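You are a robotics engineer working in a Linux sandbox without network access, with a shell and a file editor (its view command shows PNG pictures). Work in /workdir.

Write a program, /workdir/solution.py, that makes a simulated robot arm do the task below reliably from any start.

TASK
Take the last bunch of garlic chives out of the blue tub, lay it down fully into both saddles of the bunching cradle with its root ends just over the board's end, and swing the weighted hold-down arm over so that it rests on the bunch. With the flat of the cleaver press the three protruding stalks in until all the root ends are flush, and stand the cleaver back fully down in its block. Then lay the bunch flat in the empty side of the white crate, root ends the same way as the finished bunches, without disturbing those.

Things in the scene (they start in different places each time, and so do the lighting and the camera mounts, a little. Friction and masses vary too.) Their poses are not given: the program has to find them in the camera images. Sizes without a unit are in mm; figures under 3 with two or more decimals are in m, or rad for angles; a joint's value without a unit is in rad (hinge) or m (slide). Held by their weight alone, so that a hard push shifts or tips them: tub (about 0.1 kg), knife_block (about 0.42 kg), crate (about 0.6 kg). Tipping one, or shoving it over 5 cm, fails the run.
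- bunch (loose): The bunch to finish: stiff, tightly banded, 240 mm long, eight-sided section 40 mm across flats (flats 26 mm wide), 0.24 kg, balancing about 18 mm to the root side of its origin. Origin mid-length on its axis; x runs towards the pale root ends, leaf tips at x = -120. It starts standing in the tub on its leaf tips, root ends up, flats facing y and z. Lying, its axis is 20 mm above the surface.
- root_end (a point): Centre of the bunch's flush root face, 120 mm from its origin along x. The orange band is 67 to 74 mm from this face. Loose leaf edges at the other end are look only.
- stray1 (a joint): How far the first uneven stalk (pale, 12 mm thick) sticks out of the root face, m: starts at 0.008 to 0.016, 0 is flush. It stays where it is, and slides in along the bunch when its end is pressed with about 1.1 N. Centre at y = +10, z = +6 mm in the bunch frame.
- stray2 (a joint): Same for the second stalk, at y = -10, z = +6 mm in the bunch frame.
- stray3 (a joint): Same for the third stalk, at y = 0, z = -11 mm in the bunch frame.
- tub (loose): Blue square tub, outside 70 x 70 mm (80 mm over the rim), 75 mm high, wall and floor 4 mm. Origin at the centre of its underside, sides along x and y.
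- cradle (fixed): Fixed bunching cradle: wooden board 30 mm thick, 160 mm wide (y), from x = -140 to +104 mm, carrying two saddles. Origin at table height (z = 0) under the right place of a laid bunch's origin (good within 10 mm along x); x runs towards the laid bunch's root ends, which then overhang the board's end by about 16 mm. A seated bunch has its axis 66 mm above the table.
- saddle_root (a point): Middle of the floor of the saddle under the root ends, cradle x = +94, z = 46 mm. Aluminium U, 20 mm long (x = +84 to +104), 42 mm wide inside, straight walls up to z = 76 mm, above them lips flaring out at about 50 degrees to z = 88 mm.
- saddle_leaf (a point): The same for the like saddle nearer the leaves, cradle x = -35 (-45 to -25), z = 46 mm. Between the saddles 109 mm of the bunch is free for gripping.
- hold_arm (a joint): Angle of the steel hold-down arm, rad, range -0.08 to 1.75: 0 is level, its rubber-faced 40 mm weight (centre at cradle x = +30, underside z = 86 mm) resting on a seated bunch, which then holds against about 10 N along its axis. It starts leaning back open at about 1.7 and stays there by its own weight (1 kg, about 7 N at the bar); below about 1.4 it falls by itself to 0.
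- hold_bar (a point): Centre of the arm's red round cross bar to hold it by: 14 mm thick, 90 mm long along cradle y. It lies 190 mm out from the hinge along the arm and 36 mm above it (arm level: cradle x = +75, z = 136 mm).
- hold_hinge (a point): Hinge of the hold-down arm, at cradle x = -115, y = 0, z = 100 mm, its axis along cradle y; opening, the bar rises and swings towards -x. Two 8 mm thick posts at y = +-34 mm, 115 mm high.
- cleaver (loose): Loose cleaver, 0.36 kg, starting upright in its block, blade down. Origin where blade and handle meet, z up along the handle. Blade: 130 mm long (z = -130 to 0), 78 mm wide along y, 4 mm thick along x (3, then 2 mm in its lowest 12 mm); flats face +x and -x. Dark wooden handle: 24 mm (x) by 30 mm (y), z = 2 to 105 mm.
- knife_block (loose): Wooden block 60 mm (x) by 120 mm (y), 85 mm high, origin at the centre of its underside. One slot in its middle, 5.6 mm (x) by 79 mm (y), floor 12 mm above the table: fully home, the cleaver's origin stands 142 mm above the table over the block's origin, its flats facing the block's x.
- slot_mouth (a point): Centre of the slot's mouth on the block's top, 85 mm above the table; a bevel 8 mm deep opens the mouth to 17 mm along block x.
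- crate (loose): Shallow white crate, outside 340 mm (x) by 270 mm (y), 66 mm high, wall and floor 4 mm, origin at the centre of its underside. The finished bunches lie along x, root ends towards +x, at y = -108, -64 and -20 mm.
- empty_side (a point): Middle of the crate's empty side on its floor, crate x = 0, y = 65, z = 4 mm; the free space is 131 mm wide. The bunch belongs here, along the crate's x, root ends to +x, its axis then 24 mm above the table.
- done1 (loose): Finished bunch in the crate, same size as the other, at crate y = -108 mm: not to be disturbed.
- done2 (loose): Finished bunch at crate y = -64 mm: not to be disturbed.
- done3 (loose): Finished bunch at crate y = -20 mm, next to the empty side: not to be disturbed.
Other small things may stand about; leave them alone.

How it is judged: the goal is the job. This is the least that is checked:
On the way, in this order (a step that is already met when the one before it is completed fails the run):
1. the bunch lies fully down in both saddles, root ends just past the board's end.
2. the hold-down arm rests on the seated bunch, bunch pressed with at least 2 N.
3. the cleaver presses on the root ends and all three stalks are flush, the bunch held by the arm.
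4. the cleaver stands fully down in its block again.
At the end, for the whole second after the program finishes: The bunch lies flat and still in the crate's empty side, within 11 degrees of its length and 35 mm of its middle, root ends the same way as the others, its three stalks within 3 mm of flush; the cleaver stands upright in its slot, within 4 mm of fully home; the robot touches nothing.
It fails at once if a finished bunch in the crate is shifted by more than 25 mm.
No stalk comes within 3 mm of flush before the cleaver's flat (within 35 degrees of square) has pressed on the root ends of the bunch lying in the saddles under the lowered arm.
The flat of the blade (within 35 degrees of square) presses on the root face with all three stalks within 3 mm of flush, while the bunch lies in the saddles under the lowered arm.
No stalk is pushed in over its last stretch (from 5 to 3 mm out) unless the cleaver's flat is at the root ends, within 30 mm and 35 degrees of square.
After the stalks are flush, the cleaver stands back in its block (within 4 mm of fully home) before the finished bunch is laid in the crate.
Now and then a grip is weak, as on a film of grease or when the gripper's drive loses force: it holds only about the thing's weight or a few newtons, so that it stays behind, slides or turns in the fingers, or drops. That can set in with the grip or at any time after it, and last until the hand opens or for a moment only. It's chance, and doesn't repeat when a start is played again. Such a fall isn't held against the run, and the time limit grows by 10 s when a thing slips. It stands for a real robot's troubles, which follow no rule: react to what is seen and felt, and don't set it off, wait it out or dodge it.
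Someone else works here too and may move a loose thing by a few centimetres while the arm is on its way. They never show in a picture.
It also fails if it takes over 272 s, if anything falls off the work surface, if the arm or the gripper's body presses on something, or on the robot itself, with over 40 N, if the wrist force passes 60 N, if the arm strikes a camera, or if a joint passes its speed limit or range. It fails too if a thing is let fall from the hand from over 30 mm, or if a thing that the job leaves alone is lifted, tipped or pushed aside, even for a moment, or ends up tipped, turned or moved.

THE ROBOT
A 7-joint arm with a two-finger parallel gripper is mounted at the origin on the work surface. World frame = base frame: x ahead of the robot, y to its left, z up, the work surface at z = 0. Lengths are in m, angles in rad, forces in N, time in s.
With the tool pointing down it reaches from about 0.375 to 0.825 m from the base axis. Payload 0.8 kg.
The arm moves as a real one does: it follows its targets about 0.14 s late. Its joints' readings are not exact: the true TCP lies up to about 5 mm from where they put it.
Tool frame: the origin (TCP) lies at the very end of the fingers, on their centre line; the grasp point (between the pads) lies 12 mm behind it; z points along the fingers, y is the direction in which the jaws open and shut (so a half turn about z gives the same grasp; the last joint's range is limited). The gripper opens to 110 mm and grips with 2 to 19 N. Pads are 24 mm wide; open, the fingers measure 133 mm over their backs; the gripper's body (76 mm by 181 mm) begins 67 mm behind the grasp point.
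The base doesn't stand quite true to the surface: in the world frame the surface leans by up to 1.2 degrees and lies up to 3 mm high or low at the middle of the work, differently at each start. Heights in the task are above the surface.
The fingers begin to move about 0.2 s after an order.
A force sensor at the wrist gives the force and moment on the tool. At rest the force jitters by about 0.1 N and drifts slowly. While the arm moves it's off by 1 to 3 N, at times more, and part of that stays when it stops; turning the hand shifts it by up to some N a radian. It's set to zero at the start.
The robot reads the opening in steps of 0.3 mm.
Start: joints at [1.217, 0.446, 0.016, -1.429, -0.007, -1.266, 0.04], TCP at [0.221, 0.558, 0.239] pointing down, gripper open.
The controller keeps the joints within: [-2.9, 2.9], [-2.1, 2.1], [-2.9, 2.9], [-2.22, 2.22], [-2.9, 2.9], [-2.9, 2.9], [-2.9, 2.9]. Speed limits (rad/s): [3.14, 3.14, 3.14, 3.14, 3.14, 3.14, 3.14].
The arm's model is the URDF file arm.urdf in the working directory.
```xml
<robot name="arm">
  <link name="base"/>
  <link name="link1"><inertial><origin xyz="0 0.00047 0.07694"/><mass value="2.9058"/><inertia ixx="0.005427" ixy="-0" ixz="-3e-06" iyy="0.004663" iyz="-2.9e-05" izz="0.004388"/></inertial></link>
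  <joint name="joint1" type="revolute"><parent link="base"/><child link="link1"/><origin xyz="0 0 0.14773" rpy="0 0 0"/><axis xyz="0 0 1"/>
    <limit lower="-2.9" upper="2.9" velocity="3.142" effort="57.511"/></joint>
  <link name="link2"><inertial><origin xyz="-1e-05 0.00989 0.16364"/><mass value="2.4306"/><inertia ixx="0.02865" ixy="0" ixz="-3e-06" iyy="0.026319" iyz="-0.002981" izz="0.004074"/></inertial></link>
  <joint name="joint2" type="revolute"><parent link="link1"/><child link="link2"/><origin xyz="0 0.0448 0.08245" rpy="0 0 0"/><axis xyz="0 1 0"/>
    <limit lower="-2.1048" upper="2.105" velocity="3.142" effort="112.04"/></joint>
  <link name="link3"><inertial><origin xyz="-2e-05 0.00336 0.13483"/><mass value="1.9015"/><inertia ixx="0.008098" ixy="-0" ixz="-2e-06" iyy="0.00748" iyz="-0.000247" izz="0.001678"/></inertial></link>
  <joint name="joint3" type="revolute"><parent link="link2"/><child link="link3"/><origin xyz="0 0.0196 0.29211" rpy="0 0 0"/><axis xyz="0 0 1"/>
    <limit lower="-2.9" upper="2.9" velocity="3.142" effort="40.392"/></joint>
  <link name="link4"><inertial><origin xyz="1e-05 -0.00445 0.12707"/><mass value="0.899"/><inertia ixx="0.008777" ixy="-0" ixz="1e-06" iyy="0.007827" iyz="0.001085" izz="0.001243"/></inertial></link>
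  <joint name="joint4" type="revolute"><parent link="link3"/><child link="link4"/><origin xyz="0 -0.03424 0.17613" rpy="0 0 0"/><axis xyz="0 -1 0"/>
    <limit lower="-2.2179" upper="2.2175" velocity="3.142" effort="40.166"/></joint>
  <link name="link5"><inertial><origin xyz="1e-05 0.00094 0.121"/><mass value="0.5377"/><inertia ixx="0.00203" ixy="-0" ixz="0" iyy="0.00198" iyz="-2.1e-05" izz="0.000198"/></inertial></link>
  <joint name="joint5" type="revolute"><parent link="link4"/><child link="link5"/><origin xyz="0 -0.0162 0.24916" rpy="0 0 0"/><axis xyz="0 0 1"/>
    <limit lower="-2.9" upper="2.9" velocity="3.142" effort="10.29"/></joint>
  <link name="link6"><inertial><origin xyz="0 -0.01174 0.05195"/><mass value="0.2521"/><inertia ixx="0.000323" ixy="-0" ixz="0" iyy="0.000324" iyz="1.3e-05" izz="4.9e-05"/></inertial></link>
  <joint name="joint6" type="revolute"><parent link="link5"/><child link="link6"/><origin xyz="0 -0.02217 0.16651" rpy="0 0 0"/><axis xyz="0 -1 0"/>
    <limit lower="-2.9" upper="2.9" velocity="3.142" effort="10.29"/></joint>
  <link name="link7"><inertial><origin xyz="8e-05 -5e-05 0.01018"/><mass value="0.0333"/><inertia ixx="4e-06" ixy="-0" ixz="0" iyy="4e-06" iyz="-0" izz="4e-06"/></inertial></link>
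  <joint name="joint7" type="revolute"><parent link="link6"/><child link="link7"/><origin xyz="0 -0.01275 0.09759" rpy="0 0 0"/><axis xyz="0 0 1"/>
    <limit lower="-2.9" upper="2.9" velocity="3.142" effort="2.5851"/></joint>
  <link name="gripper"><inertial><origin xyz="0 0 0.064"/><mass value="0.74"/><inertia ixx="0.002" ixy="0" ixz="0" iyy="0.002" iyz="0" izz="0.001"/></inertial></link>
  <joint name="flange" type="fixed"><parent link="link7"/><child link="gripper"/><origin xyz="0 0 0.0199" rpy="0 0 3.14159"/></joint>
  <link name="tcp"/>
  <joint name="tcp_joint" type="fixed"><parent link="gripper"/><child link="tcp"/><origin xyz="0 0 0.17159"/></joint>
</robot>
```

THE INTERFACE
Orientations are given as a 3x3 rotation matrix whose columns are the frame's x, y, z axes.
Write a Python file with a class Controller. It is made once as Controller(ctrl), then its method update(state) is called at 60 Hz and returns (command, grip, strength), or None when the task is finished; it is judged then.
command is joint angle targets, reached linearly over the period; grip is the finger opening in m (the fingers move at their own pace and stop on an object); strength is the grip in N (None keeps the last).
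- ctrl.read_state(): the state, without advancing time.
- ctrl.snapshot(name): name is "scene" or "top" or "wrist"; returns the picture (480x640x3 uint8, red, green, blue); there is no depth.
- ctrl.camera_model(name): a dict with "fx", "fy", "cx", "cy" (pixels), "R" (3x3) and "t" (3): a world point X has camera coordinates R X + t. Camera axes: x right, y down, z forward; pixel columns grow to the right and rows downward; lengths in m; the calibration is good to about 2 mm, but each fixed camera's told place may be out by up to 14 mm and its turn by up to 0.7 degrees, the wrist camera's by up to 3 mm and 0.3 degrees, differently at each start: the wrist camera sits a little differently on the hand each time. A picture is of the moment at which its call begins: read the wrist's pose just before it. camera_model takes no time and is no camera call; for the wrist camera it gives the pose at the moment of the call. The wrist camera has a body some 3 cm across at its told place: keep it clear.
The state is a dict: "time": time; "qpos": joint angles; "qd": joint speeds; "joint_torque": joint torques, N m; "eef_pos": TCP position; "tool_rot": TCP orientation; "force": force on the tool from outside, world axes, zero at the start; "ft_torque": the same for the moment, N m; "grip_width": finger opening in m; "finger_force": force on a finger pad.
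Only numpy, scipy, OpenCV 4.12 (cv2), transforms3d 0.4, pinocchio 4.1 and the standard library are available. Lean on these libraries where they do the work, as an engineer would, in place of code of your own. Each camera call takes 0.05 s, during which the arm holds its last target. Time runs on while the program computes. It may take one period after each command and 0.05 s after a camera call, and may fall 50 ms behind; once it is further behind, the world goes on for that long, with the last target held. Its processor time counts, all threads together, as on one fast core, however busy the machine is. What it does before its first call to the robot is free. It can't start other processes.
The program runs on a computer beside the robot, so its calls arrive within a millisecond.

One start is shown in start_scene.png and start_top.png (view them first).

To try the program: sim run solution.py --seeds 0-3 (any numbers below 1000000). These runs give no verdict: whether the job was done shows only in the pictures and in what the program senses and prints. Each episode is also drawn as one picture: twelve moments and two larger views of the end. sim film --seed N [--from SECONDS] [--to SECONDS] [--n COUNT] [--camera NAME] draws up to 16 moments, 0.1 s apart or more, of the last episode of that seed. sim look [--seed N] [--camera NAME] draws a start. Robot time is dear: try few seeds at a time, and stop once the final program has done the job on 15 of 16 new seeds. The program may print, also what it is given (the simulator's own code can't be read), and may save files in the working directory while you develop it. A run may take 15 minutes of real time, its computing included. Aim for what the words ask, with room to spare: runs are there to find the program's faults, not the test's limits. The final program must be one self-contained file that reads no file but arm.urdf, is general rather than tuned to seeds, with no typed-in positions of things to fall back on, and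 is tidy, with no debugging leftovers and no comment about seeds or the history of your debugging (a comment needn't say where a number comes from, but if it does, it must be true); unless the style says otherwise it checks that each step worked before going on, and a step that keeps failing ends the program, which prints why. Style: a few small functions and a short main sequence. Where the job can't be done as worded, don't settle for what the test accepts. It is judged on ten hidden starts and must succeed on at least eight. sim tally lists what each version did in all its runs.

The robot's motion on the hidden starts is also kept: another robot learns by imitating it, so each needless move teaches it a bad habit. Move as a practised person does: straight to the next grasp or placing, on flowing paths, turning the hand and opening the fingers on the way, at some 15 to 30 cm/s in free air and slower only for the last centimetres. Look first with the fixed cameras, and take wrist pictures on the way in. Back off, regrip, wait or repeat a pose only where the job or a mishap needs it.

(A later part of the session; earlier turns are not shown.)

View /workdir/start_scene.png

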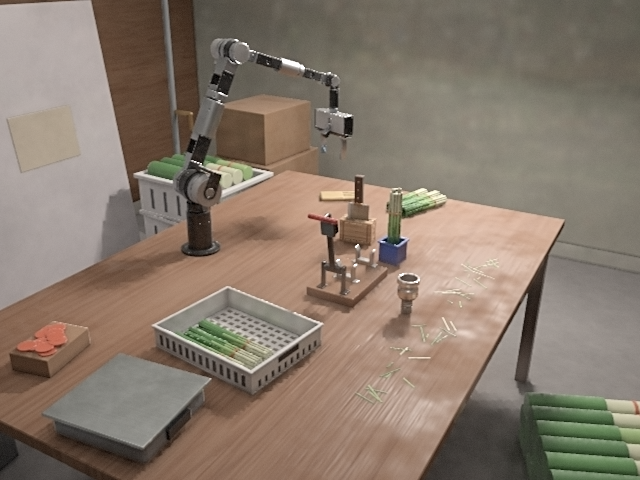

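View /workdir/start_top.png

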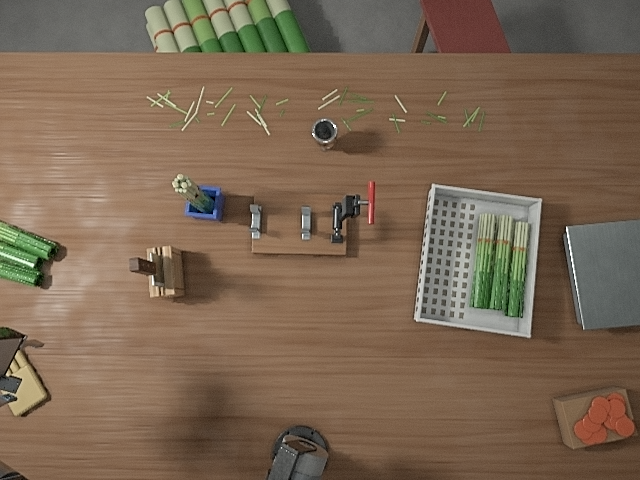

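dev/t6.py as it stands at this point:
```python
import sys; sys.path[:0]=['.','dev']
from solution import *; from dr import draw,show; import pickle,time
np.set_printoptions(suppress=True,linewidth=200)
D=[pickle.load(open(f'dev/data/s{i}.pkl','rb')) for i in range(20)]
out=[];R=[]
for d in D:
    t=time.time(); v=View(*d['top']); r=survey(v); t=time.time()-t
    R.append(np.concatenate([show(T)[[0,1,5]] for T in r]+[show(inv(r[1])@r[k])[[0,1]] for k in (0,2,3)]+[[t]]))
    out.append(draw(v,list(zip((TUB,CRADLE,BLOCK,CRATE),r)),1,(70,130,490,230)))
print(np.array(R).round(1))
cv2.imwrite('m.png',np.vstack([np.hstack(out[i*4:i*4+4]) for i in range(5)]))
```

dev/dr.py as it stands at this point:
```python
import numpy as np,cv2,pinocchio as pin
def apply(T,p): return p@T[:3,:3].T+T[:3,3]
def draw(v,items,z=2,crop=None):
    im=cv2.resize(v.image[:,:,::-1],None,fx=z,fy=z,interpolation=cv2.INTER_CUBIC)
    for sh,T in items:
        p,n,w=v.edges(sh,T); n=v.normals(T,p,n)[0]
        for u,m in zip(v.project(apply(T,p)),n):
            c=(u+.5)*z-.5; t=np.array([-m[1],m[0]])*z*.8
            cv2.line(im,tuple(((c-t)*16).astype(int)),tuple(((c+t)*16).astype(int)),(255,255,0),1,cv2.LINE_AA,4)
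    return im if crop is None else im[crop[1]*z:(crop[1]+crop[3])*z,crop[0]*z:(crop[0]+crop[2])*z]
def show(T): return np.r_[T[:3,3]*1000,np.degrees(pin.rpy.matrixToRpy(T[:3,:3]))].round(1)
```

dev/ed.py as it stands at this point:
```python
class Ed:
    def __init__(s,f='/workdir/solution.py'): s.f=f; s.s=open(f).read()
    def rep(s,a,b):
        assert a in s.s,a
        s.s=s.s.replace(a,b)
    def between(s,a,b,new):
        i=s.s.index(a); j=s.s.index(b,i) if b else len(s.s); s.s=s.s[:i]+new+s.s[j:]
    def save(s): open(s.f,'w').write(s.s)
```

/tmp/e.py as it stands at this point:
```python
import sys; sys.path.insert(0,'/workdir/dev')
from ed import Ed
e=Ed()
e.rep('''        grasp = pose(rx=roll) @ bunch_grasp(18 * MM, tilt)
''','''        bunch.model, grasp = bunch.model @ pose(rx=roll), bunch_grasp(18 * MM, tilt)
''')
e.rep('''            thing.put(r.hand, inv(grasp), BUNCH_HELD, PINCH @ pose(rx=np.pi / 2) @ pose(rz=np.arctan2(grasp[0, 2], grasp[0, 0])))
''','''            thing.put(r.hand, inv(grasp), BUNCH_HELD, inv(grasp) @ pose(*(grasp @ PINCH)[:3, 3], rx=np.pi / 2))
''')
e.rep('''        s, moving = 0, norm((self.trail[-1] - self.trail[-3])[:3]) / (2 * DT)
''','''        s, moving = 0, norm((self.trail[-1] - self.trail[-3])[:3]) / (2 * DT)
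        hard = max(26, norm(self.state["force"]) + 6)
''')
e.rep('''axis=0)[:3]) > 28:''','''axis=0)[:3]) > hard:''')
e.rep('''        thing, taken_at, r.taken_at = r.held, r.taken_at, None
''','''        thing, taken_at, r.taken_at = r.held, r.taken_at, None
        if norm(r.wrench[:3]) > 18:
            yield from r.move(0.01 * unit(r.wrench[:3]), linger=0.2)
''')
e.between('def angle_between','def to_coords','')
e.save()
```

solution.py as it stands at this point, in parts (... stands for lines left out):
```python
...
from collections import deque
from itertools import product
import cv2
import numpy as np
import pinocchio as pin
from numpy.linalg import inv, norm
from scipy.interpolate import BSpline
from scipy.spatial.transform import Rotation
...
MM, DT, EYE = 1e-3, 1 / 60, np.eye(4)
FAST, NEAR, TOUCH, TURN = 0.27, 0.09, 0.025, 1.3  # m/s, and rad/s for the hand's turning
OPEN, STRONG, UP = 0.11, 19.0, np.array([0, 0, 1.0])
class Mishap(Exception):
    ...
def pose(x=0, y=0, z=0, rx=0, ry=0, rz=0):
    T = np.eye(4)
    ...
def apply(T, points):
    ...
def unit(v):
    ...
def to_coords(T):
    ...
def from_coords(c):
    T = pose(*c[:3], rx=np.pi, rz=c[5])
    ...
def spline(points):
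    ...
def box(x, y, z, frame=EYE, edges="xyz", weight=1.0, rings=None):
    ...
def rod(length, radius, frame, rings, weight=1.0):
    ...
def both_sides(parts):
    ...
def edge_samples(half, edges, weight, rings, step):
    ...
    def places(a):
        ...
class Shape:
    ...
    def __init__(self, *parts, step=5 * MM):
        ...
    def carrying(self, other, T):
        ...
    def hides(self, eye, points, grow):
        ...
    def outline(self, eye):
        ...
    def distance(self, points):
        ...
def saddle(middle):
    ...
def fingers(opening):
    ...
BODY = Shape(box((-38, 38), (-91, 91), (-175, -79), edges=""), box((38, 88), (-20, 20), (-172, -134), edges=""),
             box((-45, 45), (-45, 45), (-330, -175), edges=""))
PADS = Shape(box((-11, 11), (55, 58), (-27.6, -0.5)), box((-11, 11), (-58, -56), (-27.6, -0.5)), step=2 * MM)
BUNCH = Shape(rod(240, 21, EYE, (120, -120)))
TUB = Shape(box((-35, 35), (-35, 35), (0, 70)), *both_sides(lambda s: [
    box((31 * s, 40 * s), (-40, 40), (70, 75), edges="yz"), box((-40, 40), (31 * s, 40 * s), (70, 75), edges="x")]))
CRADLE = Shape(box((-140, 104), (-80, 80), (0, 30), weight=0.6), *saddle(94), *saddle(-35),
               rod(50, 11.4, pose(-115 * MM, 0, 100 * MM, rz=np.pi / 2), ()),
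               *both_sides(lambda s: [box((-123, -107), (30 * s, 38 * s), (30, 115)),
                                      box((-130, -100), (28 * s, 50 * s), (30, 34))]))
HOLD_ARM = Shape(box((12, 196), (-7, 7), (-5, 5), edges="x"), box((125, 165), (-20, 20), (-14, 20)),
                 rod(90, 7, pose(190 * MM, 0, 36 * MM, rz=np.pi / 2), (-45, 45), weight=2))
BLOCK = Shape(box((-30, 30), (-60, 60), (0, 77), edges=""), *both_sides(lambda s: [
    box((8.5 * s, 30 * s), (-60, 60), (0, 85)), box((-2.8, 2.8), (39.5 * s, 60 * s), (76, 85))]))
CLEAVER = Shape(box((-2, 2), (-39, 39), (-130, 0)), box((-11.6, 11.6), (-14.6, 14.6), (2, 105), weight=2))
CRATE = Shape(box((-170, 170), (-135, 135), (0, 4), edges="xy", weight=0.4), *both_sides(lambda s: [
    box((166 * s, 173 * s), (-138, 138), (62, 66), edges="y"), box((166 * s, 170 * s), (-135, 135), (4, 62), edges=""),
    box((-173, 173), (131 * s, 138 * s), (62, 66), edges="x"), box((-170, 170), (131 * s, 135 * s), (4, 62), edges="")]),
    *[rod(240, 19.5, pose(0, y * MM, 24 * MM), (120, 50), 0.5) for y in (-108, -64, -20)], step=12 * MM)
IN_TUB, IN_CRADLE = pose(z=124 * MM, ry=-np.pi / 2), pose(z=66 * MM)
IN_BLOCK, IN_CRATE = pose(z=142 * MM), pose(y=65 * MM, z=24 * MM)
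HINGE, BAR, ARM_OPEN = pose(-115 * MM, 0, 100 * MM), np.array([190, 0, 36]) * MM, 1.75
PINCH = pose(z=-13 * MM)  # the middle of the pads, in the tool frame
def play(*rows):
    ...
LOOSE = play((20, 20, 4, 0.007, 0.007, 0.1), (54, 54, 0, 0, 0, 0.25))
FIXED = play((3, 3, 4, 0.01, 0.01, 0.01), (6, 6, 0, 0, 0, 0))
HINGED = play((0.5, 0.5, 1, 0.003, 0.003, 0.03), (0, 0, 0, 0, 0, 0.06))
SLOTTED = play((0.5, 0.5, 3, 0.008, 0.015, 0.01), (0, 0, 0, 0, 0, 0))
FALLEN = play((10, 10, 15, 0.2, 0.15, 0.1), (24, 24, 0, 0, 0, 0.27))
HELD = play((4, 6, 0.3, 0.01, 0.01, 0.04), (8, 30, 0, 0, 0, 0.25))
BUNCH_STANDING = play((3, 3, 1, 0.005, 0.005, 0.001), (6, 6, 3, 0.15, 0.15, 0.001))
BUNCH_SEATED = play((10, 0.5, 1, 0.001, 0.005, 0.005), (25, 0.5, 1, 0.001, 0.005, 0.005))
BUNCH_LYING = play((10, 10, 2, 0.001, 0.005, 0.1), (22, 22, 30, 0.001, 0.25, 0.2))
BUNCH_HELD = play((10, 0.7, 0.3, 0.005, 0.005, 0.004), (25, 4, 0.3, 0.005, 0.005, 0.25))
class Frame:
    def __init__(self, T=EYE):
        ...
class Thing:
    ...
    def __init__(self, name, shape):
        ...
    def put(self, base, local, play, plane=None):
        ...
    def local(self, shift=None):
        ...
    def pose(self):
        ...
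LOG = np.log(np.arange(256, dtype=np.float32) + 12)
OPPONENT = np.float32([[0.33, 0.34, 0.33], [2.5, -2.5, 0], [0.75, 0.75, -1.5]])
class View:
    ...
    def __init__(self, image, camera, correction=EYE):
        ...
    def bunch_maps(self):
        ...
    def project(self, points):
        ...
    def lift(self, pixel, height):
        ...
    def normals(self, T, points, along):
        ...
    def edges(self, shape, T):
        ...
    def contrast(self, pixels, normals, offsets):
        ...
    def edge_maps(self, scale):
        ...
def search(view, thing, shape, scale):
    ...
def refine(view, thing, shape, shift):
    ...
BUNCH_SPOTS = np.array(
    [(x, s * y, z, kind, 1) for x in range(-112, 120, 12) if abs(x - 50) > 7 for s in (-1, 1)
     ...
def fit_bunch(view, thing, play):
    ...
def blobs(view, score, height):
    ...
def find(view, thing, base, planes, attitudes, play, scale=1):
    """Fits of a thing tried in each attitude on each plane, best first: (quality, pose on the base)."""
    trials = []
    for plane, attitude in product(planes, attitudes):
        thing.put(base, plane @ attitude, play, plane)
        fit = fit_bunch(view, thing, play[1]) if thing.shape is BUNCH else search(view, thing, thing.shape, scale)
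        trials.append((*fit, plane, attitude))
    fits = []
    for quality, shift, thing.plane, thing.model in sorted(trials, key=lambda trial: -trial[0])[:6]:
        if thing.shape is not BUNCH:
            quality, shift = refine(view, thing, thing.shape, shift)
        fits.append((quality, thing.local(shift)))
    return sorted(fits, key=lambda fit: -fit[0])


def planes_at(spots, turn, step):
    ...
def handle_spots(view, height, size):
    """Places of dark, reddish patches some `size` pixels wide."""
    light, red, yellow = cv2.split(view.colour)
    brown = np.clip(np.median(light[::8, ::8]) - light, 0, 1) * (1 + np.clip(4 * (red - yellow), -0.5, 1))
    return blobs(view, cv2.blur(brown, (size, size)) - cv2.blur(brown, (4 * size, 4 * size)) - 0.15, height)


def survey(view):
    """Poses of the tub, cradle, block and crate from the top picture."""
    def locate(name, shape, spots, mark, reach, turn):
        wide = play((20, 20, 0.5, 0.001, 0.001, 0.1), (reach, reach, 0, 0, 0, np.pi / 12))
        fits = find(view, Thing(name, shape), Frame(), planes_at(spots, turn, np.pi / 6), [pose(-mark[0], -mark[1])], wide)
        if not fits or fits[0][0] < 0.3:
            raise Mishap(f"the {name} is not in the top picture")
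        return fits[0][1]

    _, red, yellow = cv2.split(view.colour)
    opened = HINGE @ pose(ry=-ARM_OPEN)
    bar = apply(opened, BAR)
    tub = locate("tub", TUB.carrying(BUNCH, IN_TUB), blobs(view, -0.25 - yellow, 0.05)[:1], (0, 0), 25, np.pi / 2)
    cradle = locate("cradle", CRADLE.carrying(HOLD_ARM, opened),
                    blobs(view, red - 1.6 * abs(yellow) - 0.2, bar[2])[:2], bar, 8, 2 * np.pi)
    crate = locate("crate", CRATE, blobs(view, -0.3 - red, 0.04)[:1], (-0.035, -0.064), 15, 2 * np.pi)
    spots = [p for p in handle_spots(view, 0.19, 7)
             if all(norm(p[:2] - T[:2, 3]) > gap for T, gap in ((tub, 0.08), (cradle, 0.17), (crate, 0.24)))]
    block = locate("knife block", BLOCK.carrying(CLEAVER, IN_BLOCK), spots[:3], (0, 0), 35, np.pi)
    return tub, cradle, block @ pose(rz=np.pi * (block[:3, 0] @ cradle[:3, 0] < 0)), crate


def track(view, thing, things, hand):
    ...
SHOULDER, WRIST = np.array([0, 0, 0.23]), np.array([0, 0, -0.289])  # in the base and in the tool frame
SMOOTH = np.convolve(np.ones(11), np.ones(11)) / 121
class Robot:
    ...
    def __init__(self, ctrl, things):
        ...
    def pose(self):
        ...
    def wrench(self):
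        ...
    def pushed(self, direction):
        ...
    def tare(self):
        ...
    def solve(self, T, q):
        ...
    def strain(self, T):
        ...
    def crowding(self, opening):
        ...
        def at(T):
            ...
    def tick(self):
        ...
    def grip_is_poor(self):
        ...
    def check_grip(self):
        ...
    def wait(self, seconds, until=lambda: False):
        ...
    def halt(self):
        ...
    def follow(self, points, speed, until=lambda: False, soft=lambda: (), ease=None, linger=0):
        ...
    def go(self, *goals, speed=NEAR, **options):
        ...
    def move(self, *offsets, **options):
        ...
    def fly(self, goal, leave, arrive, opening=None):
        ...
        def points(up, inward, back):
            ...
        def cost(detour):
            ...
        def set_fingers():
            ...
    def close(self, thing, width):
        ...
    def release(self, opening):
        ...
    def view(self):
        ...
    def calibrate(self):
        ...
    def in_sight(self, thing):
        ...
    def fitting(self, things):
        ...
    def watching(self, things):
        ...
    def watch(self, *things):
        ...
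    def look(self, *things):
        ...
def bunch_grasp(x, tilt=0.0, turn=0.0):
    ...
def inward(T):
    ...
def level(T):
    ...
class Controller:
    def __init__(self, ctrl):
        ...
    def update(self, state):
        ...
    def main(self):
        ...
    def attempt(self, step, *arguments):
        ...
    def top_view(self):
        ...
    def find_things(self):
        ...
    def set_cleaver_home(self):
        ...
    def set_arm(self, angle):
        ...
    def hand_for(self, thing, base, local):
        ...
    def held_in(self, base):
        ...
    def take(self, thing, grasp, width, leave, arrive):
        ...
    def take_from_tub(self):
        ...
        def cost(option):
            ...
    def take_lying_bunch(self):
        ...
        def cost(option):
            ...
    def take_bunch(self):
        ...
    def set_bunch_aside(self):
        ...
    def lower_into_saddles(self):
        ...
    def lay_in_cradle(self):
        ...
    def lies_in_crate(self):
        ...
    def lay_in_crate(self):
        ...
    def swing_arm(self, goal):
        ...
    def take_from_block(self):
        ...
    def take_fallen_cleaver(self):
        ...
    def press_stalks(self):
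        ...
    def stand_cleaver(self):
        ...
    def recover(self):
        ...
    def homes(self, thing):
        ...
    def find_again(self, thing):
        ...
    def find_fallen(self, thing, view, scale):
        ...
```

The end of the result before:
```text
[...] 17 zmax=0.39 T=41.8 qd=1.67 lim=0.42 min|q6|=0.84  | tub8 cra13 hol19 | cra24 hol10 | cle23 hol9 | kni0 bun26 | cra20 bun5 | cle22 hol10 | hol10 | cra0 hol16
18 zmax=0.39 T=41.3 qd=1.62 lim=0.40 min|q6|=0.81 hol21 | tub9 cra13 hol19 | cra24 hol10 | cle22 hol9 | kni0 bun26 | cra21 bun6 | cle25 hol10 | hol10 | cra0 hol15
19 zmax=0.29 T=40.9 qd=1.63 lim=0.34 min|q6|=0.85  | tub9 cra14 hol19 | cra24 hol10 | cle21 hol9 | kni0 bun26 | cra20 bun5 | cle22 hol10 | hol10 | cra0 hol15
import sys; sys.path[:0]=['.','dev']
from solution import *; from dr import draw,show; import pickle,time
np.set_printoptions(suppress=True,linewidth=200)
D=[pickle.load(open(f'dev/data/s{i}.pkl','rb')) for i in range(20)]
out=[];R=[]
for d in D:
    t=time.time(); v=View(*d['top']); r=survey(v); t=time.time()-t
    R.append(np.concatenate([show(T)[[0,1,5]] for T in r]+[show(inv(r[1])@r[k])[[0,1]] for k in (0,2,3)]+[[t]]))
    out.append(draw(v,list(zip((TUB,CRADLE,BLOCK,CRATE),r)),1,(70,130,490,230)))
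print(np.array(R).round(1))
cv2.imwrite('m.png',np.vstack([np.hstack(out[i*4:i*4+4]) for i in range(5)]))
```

```bash
cd /workdir && python3 dev/t6.py
```

View /workdir/m.png

```text
[[ 469.1  381.5   -0.   607.7  -14.2   81.5  651.3  293.6  101.4  487.9 -404.7    2.7  370.9  195.5  310.8    2.3 -403.9   61.     0.7]
 [ 582.3  304.7    0.8  581.1   45.7   97.8  418.5  408.3   83.9  493.7 -405.8   -5.6  256.3  -36.5  381.3  111.7 -435.4  148.2    0.6]
 [ 638.7  283.8   -8.9  589.1   -9.5   82.7  457.8  358.1   87.5  526.4 -429.9   -6.9  297.2  -11.9  347.9  177.  -425.     8.8    0.6]
 [ 425.6  360.     8.4  564.5  -25.3   90.5  595.   261.8   88.1  494.6 -442.5   -8.   386.6  135.3  286.8  -33.2 -416.5   73.7    0.6]
 [ 421.   388.     9.8  607.7    2.4   82.5  611.5  293.1   86.9  476.5 -433.3   -3.   358.   235.2  288.7   33.9 -449.1   73.6    0.7]
 [ 427.6  363.9  -17.6  607.7   15.7   85.2  643.   278.8   87.3  505.7 -441.5    5.4  331.9  208.8  265.2  -13.  -464.1   63.3    0.7]
 [ 591.9  248.4    6.1  589.2  -12.6   88.8  434.1  377.1   74.4  491.7 -456.    -5.5  261.     2.5  386.4  163.  -445.3   88.5    0.7]
 [ 610.7  264.2   16.1  596.2   22.5   84.7  448.3  338.4   82.3  491.9 -441.     2.3  242.     7.9  301.   176.4 -471.1   61.1    0.7]
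 [ 428.5  361.1  -15.1  582.3   21.5   94.9  618.5  255.4   79.1  470.7 -452.4    1.6  351.3  124.4  230.   -55.9 -462.8  151.2    0.7]
 [ 628.8  278.2   68.5  627.1   -7.2   94.5  473.3  397.5   71.9  528.6 -422.2    7.   284.3  -24.2  415.5  121.4 -406.   130.9    0.6]
 [ 411.8  386.7   -3.9  617.2  -16.8   84.4  642.5  292.4   92.2  476.4 -436.7   -3.1  381.4  244.   310.1    5.1 -431.7   99.1    0.6]
 [ 436.3  351.3   13.2  551.     1.    81.7  419.   304.9  125.8  481.8 -450.8    6.4  330.2  163.9  281.8  174.3 -457.1    3.6    0.7]
 [ 635.1  257.9   18.7  575.4   36.    83.2  413.8  388.8   77.2  514.  -420.5   -2.2  227.4  -32.9  331.   202.4 -460.6    6.8    0.7]
 [ 473.8  389.8   11.9  626.5   30.2   86.   656.1  275.7   76.   533.4 -454.     7.9  348.   177.5  246.9  -12.4 -489.5   59.     0.6]
 [ 611.7  301.7   -0.3  606.2    5.7   96.5  424.5  397.6   95.2  460.7 -437.8   -4.5  293.4  -38.7  409.8  136.6 -424.4  194.4    0.7]
 [ 408.   391.8   -2.2  601.9   25.8   82.   640.   295.8   91.9  506.7 -430.7   -4.6  335.4  243.   272.7   -0.1 -465.3   30.7    0.7]
 [ 627.   252.9   62.4  586.5  -14.    87.3  394.2  382.7   77.3  473.9 -435.2    2.5  268.5  -27.9  387.1  210.9 -426.1   92.5    0.6]
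 [ 580.9  273.     3.   594.6   -9.4   87.6  410.3  378.4   75.   492.8 -421.5   -2.5  281.6   25.6  379.6  200.6 -416.1   84.2    0.6]
 [ 600.1  271.1   -1.9  585.8   19.8   82.   436.9  383.1  103.4  470.1 -429.6    1.5  250.9   20.7  339.2  197.8 -461.1   52.3    0.6]
 [ 643.2  310.9   -7.2  593.1   39.7   82.   448.4  399.2   87.5  504.4 -414.3   -1.9  275.5  -11.8  335.9  193.3 -461.9   24.6    0.7]]
```

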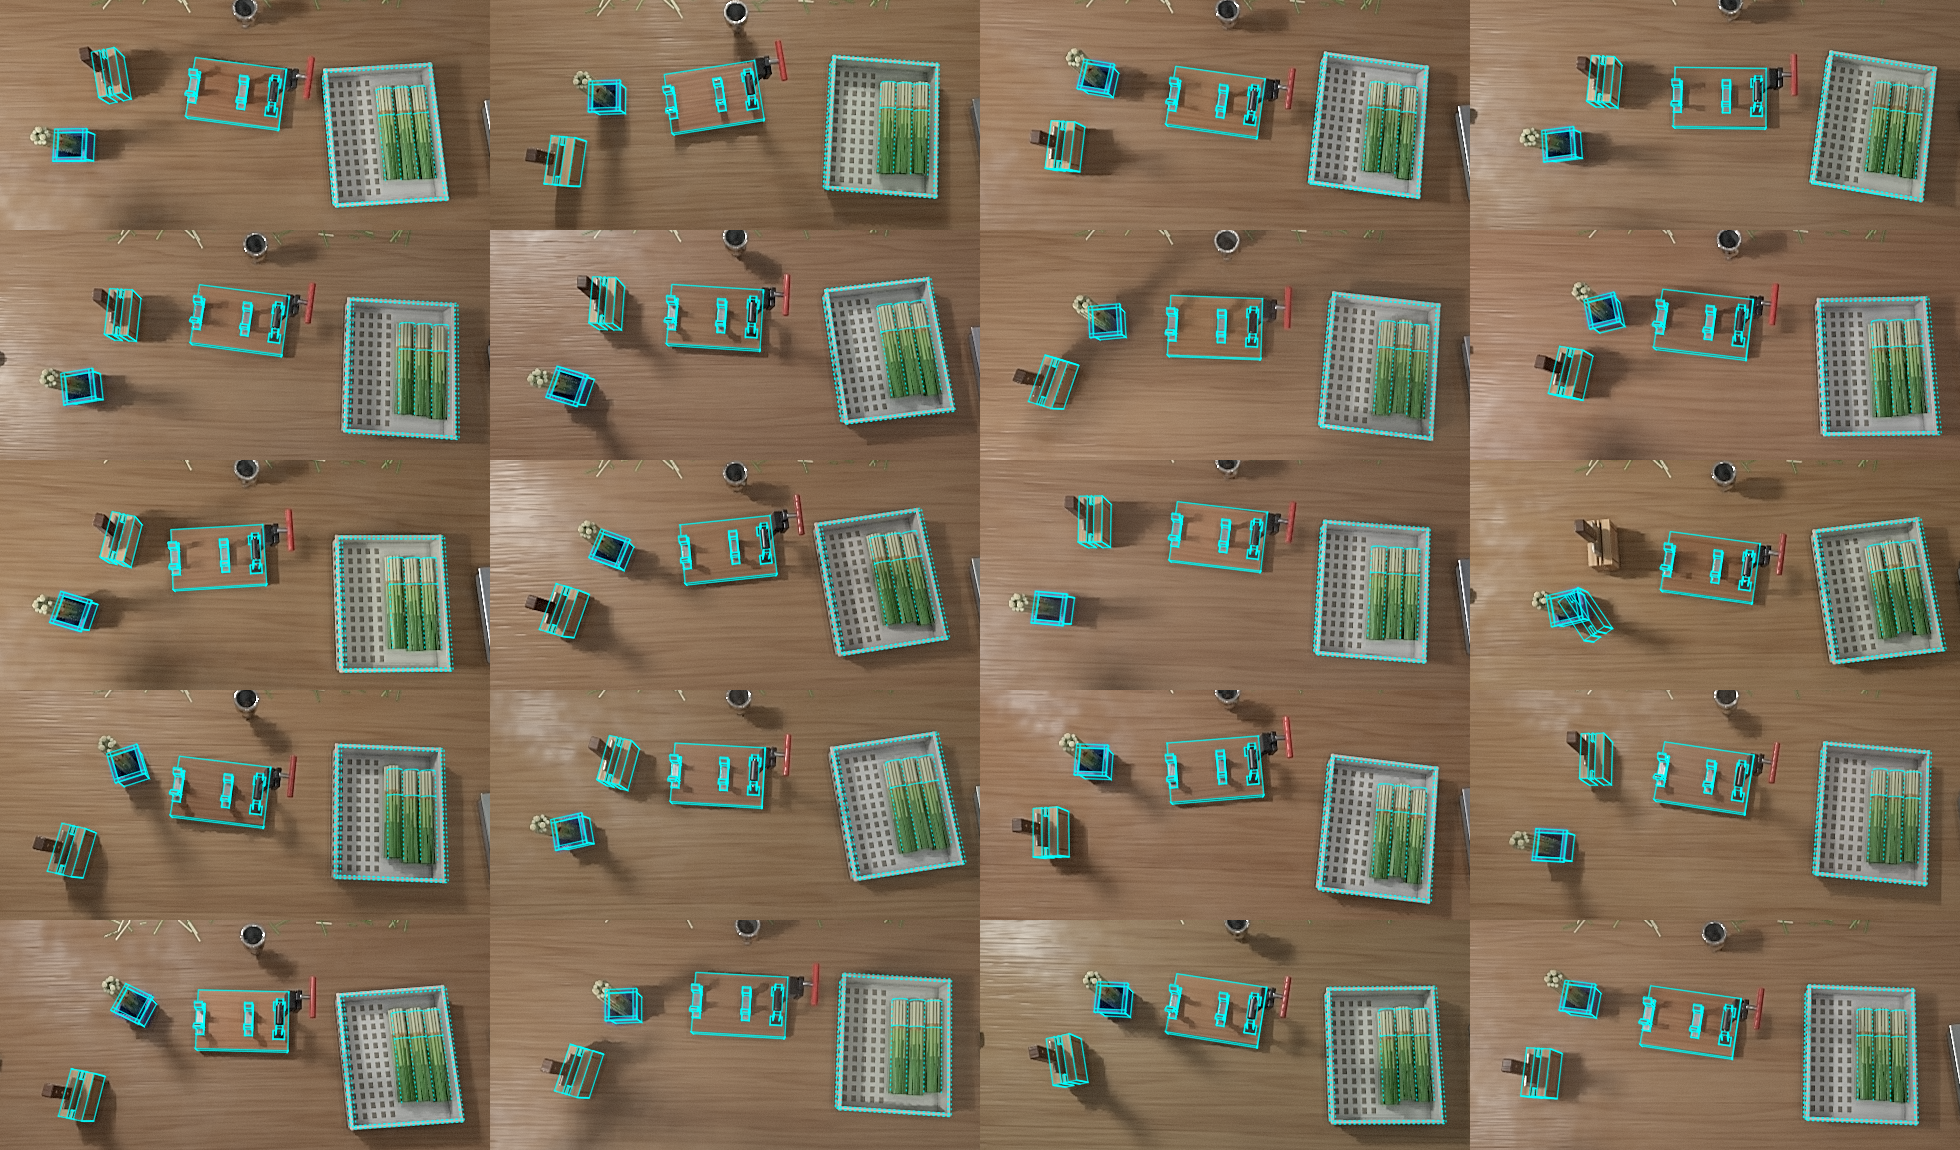

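```bash
cd /workdir && cat > dev/t10.py <<'EOF'
import sys; sys.path[:0]=['.','dev']
import solution as S; from solution import *; from dr import draw,show; import pickle,time
np.set_printoptions(suppress=True,linewidth=200,precision=2)
_f=S.find
def f(view,thing,base,planes,*a):
    r=_f(view,thing,base,planes,*a)
    best=r[0]; oth=[x[0] for x in r if norm(x[1][:2,3]-best[1][:2,3])>.012]
    print(f'{thing.name[:5]} {best[0]:.2f}/{max(oth,default=0):.2f}',end='  ')
    if thing.name=='knife block': print(np.array([p[:2,3] for p in planes[::6]]).ravel(),show(best[1])[[0,1,5]].round())
    return r
S.find=f
for i in range(20):
    d=pickle.load(open(f'dev/data/s{i}.pkl','rb')); print(i,end=' '); survey(View(*d['top']))
EOF
python3 dev/t10.py
```

```text
0 tub 0.55/0.00  cradl 0.50/0.34  crate 0.46/0.27  knife 0.50/0.31  [ 0.65  0.29  0.46  0.29  0.77 -0.06] [651. 294. 101.]
1 tub 0.51/0.00  cradl 0.51/0.27  crate 0.53/0.26  knife 0.53/0.29  [ 0.42  0.41  0.75 -0.04  0.27  0.62] [418. 408.  84.]
2 tub 0.55/0.00  cradl 0.50/0.29  crate 0.45/0.30  knife 0.54/0.35  [ 0.6   0.21  0.46  0.35  0.32 -0.73] [458. 358.  88.]
3 tub 0.55/0.00  cradl 0.51/0.32  crate 0.42/0.30  knife 0.51/0.33  [0.   0.53 0.41 0.27 0.59 0.25] [595. 262.  88.]
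4 tub 0.51/0.40  cradl 0.51/0.27  crate 0.46/0.26  knife 0.51/0.32  [0.4  0.29 0.6  0.28 0.01 0.57] [612. 293.  87.]
5 tub 0.56/0.00  cradl 0.52/0.38  crate 0.52/0.31  knife 0.51/0.30  [0.64 0.27 0.4  0.28 0.29 0.61] [643. 279.  87.]
6 tub 0.41/0.00  cradl 0.50/0.29  crate 0.45/0.22  knife 0.50/0.28  [ 0.44  0.38  0.19 -0.65  0.76 -0.06] [434. 377.  74.]
7 tub 0.53/0.00  cradl 0.48/0.37  crate 0.47/0.27  knife 0.52/0.32  [ 0.45  0.33  0.01  0.57  0.76 -0.06] [448. 338.  82.]
8 tub 0.58/0.00  cradl 0.54/0.34  crate 0.51/0.29  knife 0.52/0.35  [ 0.62  0.25  0.77 -0.06  0.01  0.57] [618. 255.  79.]
9 tub 0.55/0.00  cradl 0.53/0.44  crate 0.52/0.28  knife 0.59/0.33  [ 0.47  0.39  0.59  0.21  0.32 -0.71] [473. 398.  72.]
10 tub 0.50/0.00  cradl 0.48/0.37  crate 0.46/0.27  knife 0.46/0.27  [-0.01  0.57  0.41  0.3   0.64  0.28] [642. 292.  92.]
11 tub 0.49/0.39  cradl 0.53/0.29  crate 0.53/0.26  knife 0.34/0.34  [ 0.41  0.26  0.01  0.58  0.75 -0.05] [419. 305. 126.]
12 tub 0.53/0.00  cradl 0.52/0.32  crate 0.49/0.27  knife 0.50/0.35  [ 0.57  0.21  0.41  0.39  0.76 -0.05] [414. 389.  77.]
13 tub 0.50/0.00  cradl 0.50/0.29  crate 0.50/0.27  knife 0.46/0.24  [ 0.65  0.27  0.78 -0.05  0.32 -0.71] [656. 276.  76.]
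14 tub 0.54/0.00  cradl 0.53/0.44  crate 0.44/0.27  knife 0.53/0.39  [ 0.55  0.23  0.42  0.38 -0.01  0.57] [424. 398.  95.]
15 tub 0.52/0.00  cradl 0.46/0.27  crate 0.48/0.24  knife 0.46/0.27  [ 0.64  0.29  0.39  0.3   0.77 -0.05] [640. 296.  92.]
16 tub 0.49/0.39  cradl 0.54/0.34  crate 0.47/0.29  knife 0.55/0.37  [0.57 0.2  0.39 0.38 0.42 0.58] [394. 383.  77.]
17 tub 0.40/0.00  cradl 0.46/0.31  crate 0.47/0.24  knife 0.48/0.28  [ 0.41  0.37 -0.02  0.6   0.17 -0.6 ] [410. 378.  75.]
18 tub 0.52/0.44  cradl 0.50/0.27  crate 0.48/0.31  knife 0.50/0.28  [ 0.44  0.38  0.77 -0.05 -0.02  0.58] [437. 383. 103.]
19 tub 0.48/0.00  cradl 0.48/0.37  crate 0.48/0.29  knife 0.49/0.30  [ 0.61  0.23  0.44  0.39  0.77 -0.04] [448. 399.  88.]
```

```bash
cd /workdir && cat > dev/t11.py <<'EOF'
import sys; sys.path[:0]=['.','dev']
import solution as S; from solution import *; import pickle,time
np.set_printoptions(suppress=True,linewidth=200,precision=2)
B=np.array([[651,294],[418,408],[458,358],[595,262],[612,293],[643,279],[434,377],[448,338],[618,255],[473,398],[642,292],[600,262],[414,389],[656,276],[424,398],[640,296],[394,383],[410,378],[437,383],[448,399]])/1000
def spots(view,height,size,k,thr):
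    light, red, yellow = cv2.split(view.colour)
    dark=np.clip(np.median(light[::8, ::8]) - light, 0, 1)
    if k==0: brown = dark * (1 + np.clip(4 * (red - yellow), -0.5, 1))
    if k==1: brown = dark * np.clip(4 * red, 0, 2)
    if k==2: brown = dark * np.clip(4 * red, 0, 1)* (1 + np.clip(4 * (red - yellow), -0.5, 1))
    if k==3: brown = dark * np.clip(3 * red, 0, 1)* (1 + np.clip(8 * (red - yellow), -0.8, 1))
    return blobs(view, cv2.blur(brown, (size, size)) - cv2.blur(brown, (4 * size, 4 * size)) - thr, height)
V=[View(*pickle.load(open(f'dev/data/s{i}.pkl','rb'))['top']) for i in range(20)]
for k in range(4):
  for thr in (.1,.15,.25):
    o=[]
    for v,b in zip(V,B):
        s=spots(v,.19,7,k,thr); d=[norm(p[:2]-b) for p in s]
        o.append(next((i for i,x in enumerate(d) if x<.04),-1))
    print(k,thr,o)
for v,b in zip(V,B):
    px=v.project(np.r_[b,.21]).astype(int); print(np.median(v.colour[px[1]-2:px[1]+3,px[0]-2:px[0]+3].reshape(-1,3),0), np.median(v.colour[::8,::8].reshape(-1,3),0))
EOF
python3 dev/t11.py
```

```text
0 0.1 [0, 3, 2, 3, 1, 2, 2, 0, 1, 1, 3, 3, 3, 3, 4, 1, 3, 2, 4, 2]
0 0.15 [0, 3, 1, 3, 1, 0, 2, 0, 0, 0, 3, 6, 3, 2, 3, 1, 2, 3, 2, 2]
0 0.25 [0, 0, 1, 2, 1, 0, 2, 0, 0, 0, 3, 5, 1, 2, 2, 1, 2, 1, 2, 1]
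1 0.1 [2, 4, 4, 4, 2, 2, 3, 1, 3, 3, 4, 8, -1, 7, 5, 2, 3, 1, 2, 1]
1 0.15 [1, 2, 1, 2, 1, 1, 3, 0, 1, 2, 2, 5, 1, 5, 4, 2, 2, 1, 2, 1]
1 0.25 [0, 1, 0, 2, 0, 1, 2, 0, 0, 1, 1, 4, 3, 3, 2, 1, 1, 0, 2, 1]
2 0.1 [0, 1, 0, 2, 1, 1, 2, 0, 0, 1, 3, 3, 2, 3, 6, 2, 3, 0, 3, 2]
2 0.15 [0, 1, 0, 2, 1, 1, 1, 0, 0, 0, 2, 5, 2, 2, 3, 2, 1, 1, 2, 1]
2 0.25 [0, 0, 0, 2, 1, 0, 1, 0, 0, 0, 2, 4, 1, 2, 2, 0, 1, 0, 2, 1]
3 0.1 [0, 1, 1, 2, 1, 1, 2, 0, 0, 1, 3, 4, 1, 2, 6, 1, 2, 0, 3, 0]
3 0.15 [0, 1, 0, 2, 1, 1, 1, 0, 0, 0, 2, 3, 1, 2, 3, 0, 1, 0, 3, 0]
3 0.25 [0, 0, 0, 1, 0, 0, 1, 0, 0, 0, 1, 3, 0, 2, 2, 0, 1, 0, 1, 0]
[4.07 0.71 0.51] [4.73 0.52 0.52]
[3.85 0.72 0.64] [4.69 0.49 0.52]
[3.94 0.78 0.6 ] [4.72 0.52 0.5 ]
[4.23 0.65 0.46] [4.69 0.5  0.49]
[4.01 0.72 0.58] [4.71 0.48 0.48]
[4.12 0.56 0.41] [4.7  0.52 0.46]
[4.1  0.69 0.61] [4.72 0.52 0.49]
[3.71 1.03 0.71] [4.72 0.56 0.48]
[3.8  0.88 0.64] [4.72 0.5  0.54]
[3.45 1.17 0.71] [4.71 0.5  0.49]
[4.37 0.59 0.42] [4.73 0.51 0.47]
[4.13 0.66 0.61] [4.71 0.51 0.56]
[3.98 0.7  0.6 ] [4.72 0.5  0.52]
[4.21 0.6  0.52] [4.7  0.45 0.5 ]
[3.96 0.72 0.63] [4.7  0.56 0.51]
[4.2  0.61 0.49] [4.7  0.51 0.54]
[3.84 0.92 0.74] [4.72 0.51 0.49]
[4.26 0.61 0.52] [4.72 0.47 0.47]
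[3.98 0.69 0.68] [4.7  0.39 0.49]
[4.19 0.63 0.46] [4.71 0.51 0.49]
```

```bash
cd /workdir && cat > /tmp/e.py <<'EOF'
import sys; sys.path.insert(0,'/workdir/dev')
from ed import Ed
e=Ed()
e.between('''    brown = np.clip(np.median(light''','''def survey''','''    dark = np.clip(np.median(light[::8, ::8]) - light, 0, 1)
    brown = dark * np.clip(3 * red, 0, 1) * np.clip(1 + 8 * (red - yellow), 0.2, 2)
    return blobs(view, cv2.blur(brown, (size, size)) - cv2.blur(brown, (4 * size, 4 * size)) - 0.2, height)


''')
e.between('''        fits = find(view, Thing(name, shape)''','''    _, red, yellow = cv2.split(view.colour)
    opened''','''        best = 0.33, None
        for spot in spots[:8]:
            if best[0] < 0.44:
                planes = planes_at([spot], turn, np.pi / 6)
                fit = find(view, Thing(name, shape), Frame(), planes, [pose(-mark[0], -mark[1])], wide)[0]
                best = fit if fit[0] > best[0] else best
        if best[1] is None:
            raise Mishap(f"the {name} is not in the top picture")
        return best[1]

''')
e.rep('''bar[2])[:2], bar''','''bar[2]), bar''')
e.rep('''(tub, 0.08), (cradle''','''(tub, 0.12), (cradle''')
e.rep('''IN_BLOCK), spots[:3], (0''','''IN_BLOCK), spots, (0''')
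e.rep('''[:6]:
        if thing.shape is not BUNCH''','''[:4]:
        if thing.shape is not BUNCH''')
e.save()
EOF
python3 /tmp/e.py; python3 dev/t6.py;  python3 dev/dry.py 11 16
```

```text
[[ 469.1  381.5   -0.   607.7  -14.2   81.5  651.4  293.6  101.4  487.9 -404.7    2.7  370.9  195.5  310.9    2.2 -403.9   61.     0.5]
 [ 582.3  304.7    0.8  581.1   45.7   97.8  418.5  408.3   83.9  493.7 -405.8   -5.6  256.3  -36.5  381.3  111.7 -435.4  148.2    0.4]
 [ 638.7  283.8   -8.9  589.1   -9.5   82.7  457.8  358.1   87.5  526.4 -429.9   -6.9  297.2  -11.9  347.9  177.  -425.     8.8    0.4]
 [ 425.6  360.     8.4  564.5  -25.3   90.5  595.   261.8   88.1  494.6 -442.5   -8.   386.6  135.3  286.8  -33.2 -416.5   73.7    0.5]
 [ 421.   388.     9.8  607.7    2.4   82.5  611.5  293.2   86.9  476.5 -433.3   -3.   358.   235.2  288.8   33.9 -449.1   73.6    0.4]
 [ 427.6  363.9  -17.6  607.7   15.7   85.2  643.   278.8   87.3  505.7 -441.5    5.4  331.9  208.8  265.2  -13.  -464.1   63.3    0.4]
 [ 591.9  248.4    6.1  589.2  -12.6   88.8  434.1  377.    72.8  491.7 -456.    -5.5  261.     2.5  386.4  162.9 -445.3   88.5    0.4]
 [ 610.7  264.2   16.1  596.2   22.5   84.7  448.3  338.4   82.3  491.9 -441.     2.3  242.     7.9  301.   176.4 -471.1   61.1    0.4]
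 [ 428.5  361.1  -15.1  582.3   21.5   94.9  618.6  255.3   78.1  470.7 -452.4    1.6  351.3  124.4  229.9  -56.  -462.8  151.2    0.4]
 [ 628.8  278.2   68.5  627.1   -7.2   94.5  473.3  397.5   73.   528.6 -422.2    7.   284.3  -24.2  415.5  121.5 -406.   130.9    0.4]
 [ 411.8  386.7   -3.9  617.2  -16.8   84.4  639.9  279.9   72.3  476.4 -436.7   -3.1  381.4  244.   297.4    6.5 -431.7   99.1    1. ]
 [ 436.3  351.3   13.2  551.     1.    81.7  603.1  267.6   95.6  481.8 -450.8    6.4  330.2  163.9  271.3  -13.2 -457.1    3.6    0.4]
 [ 635.1  257.9   18.7  575.4   36.    83.2  413.9  388.7   77.2  514.  -420.5   -2.2  227.4  -32.9  331.   202.3 -460.6    6.8    0.4]
 [ 473.8  389.8   11.9  626.5   30.2   86.   656.1  275.7   76.1  533.4 -454.     7.9  348.   177.5  246.9  -12.4 -489.5   59.     0.4]
 [ 611.7  301.7   -0.3  606.2    5.7   96.5  424.6  397.7   95.1  460.7 -437.8   -4.5  293.4  -38.7  409.9  136.4 -424.4  194.4    0.4]
 [ 408.   391.8   -2.2  601.9   25.8   82.   639.9  295.8   91.9  506.7 -430.7   -4.6  335.4  243.   272.7   -0.1 -465.3   30.7    0.4]
 [ 627.   252.9   62.4  586.5  -14.    87.3  394.2  382.7   77.3  473.9 -435.2    2.5  268.5  -27.9  387.1  210.9 -426.1   92.5    0.4]
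 [ 580.9  273.     3.   594.6   -9.4   87.6  410.3  378.4   75.   492.8 -421.5   -2.5  281.6   25.6  379.6  200.6 -416.1   84.2    0.4]
 [ 600.1  271.1   -1.9  585.8   19.8   82.   436.9  383.1  103.4  470.1 -429.6    1.5  250.9   20.7  339.2  197.8 -461.1   52.3    0.4]
 [ 643.2  310.9   -7.2  593.1   39.7   82.   448.4  399.2   87.5  504.4 -414.3   -1.9  275.5  -11.8  335.9  193.3 -461.9   24.6    0.4]]
11 zmax=0.31 T=39.3 qd=1.60 lim=0.37 min|q6|=0.82 cle23 | tub9 cra14 hol20 | cra19 hol10 | cle21 hol10 | kni0 bun26 | cra19 bun4 | cle19 hol10 | hol10 | cra0 hol16
16 zmax=0.35 T=43.4 qd=2.30 lim=0.04 min|q6|=1.27 bun22 | tub8 cra13 hol19 | cra24 hol10 | cle22 hol9 | kni0 bun26 | cra20 bun5 | cle19 hol10 | hol10 | cra0 hol16
```

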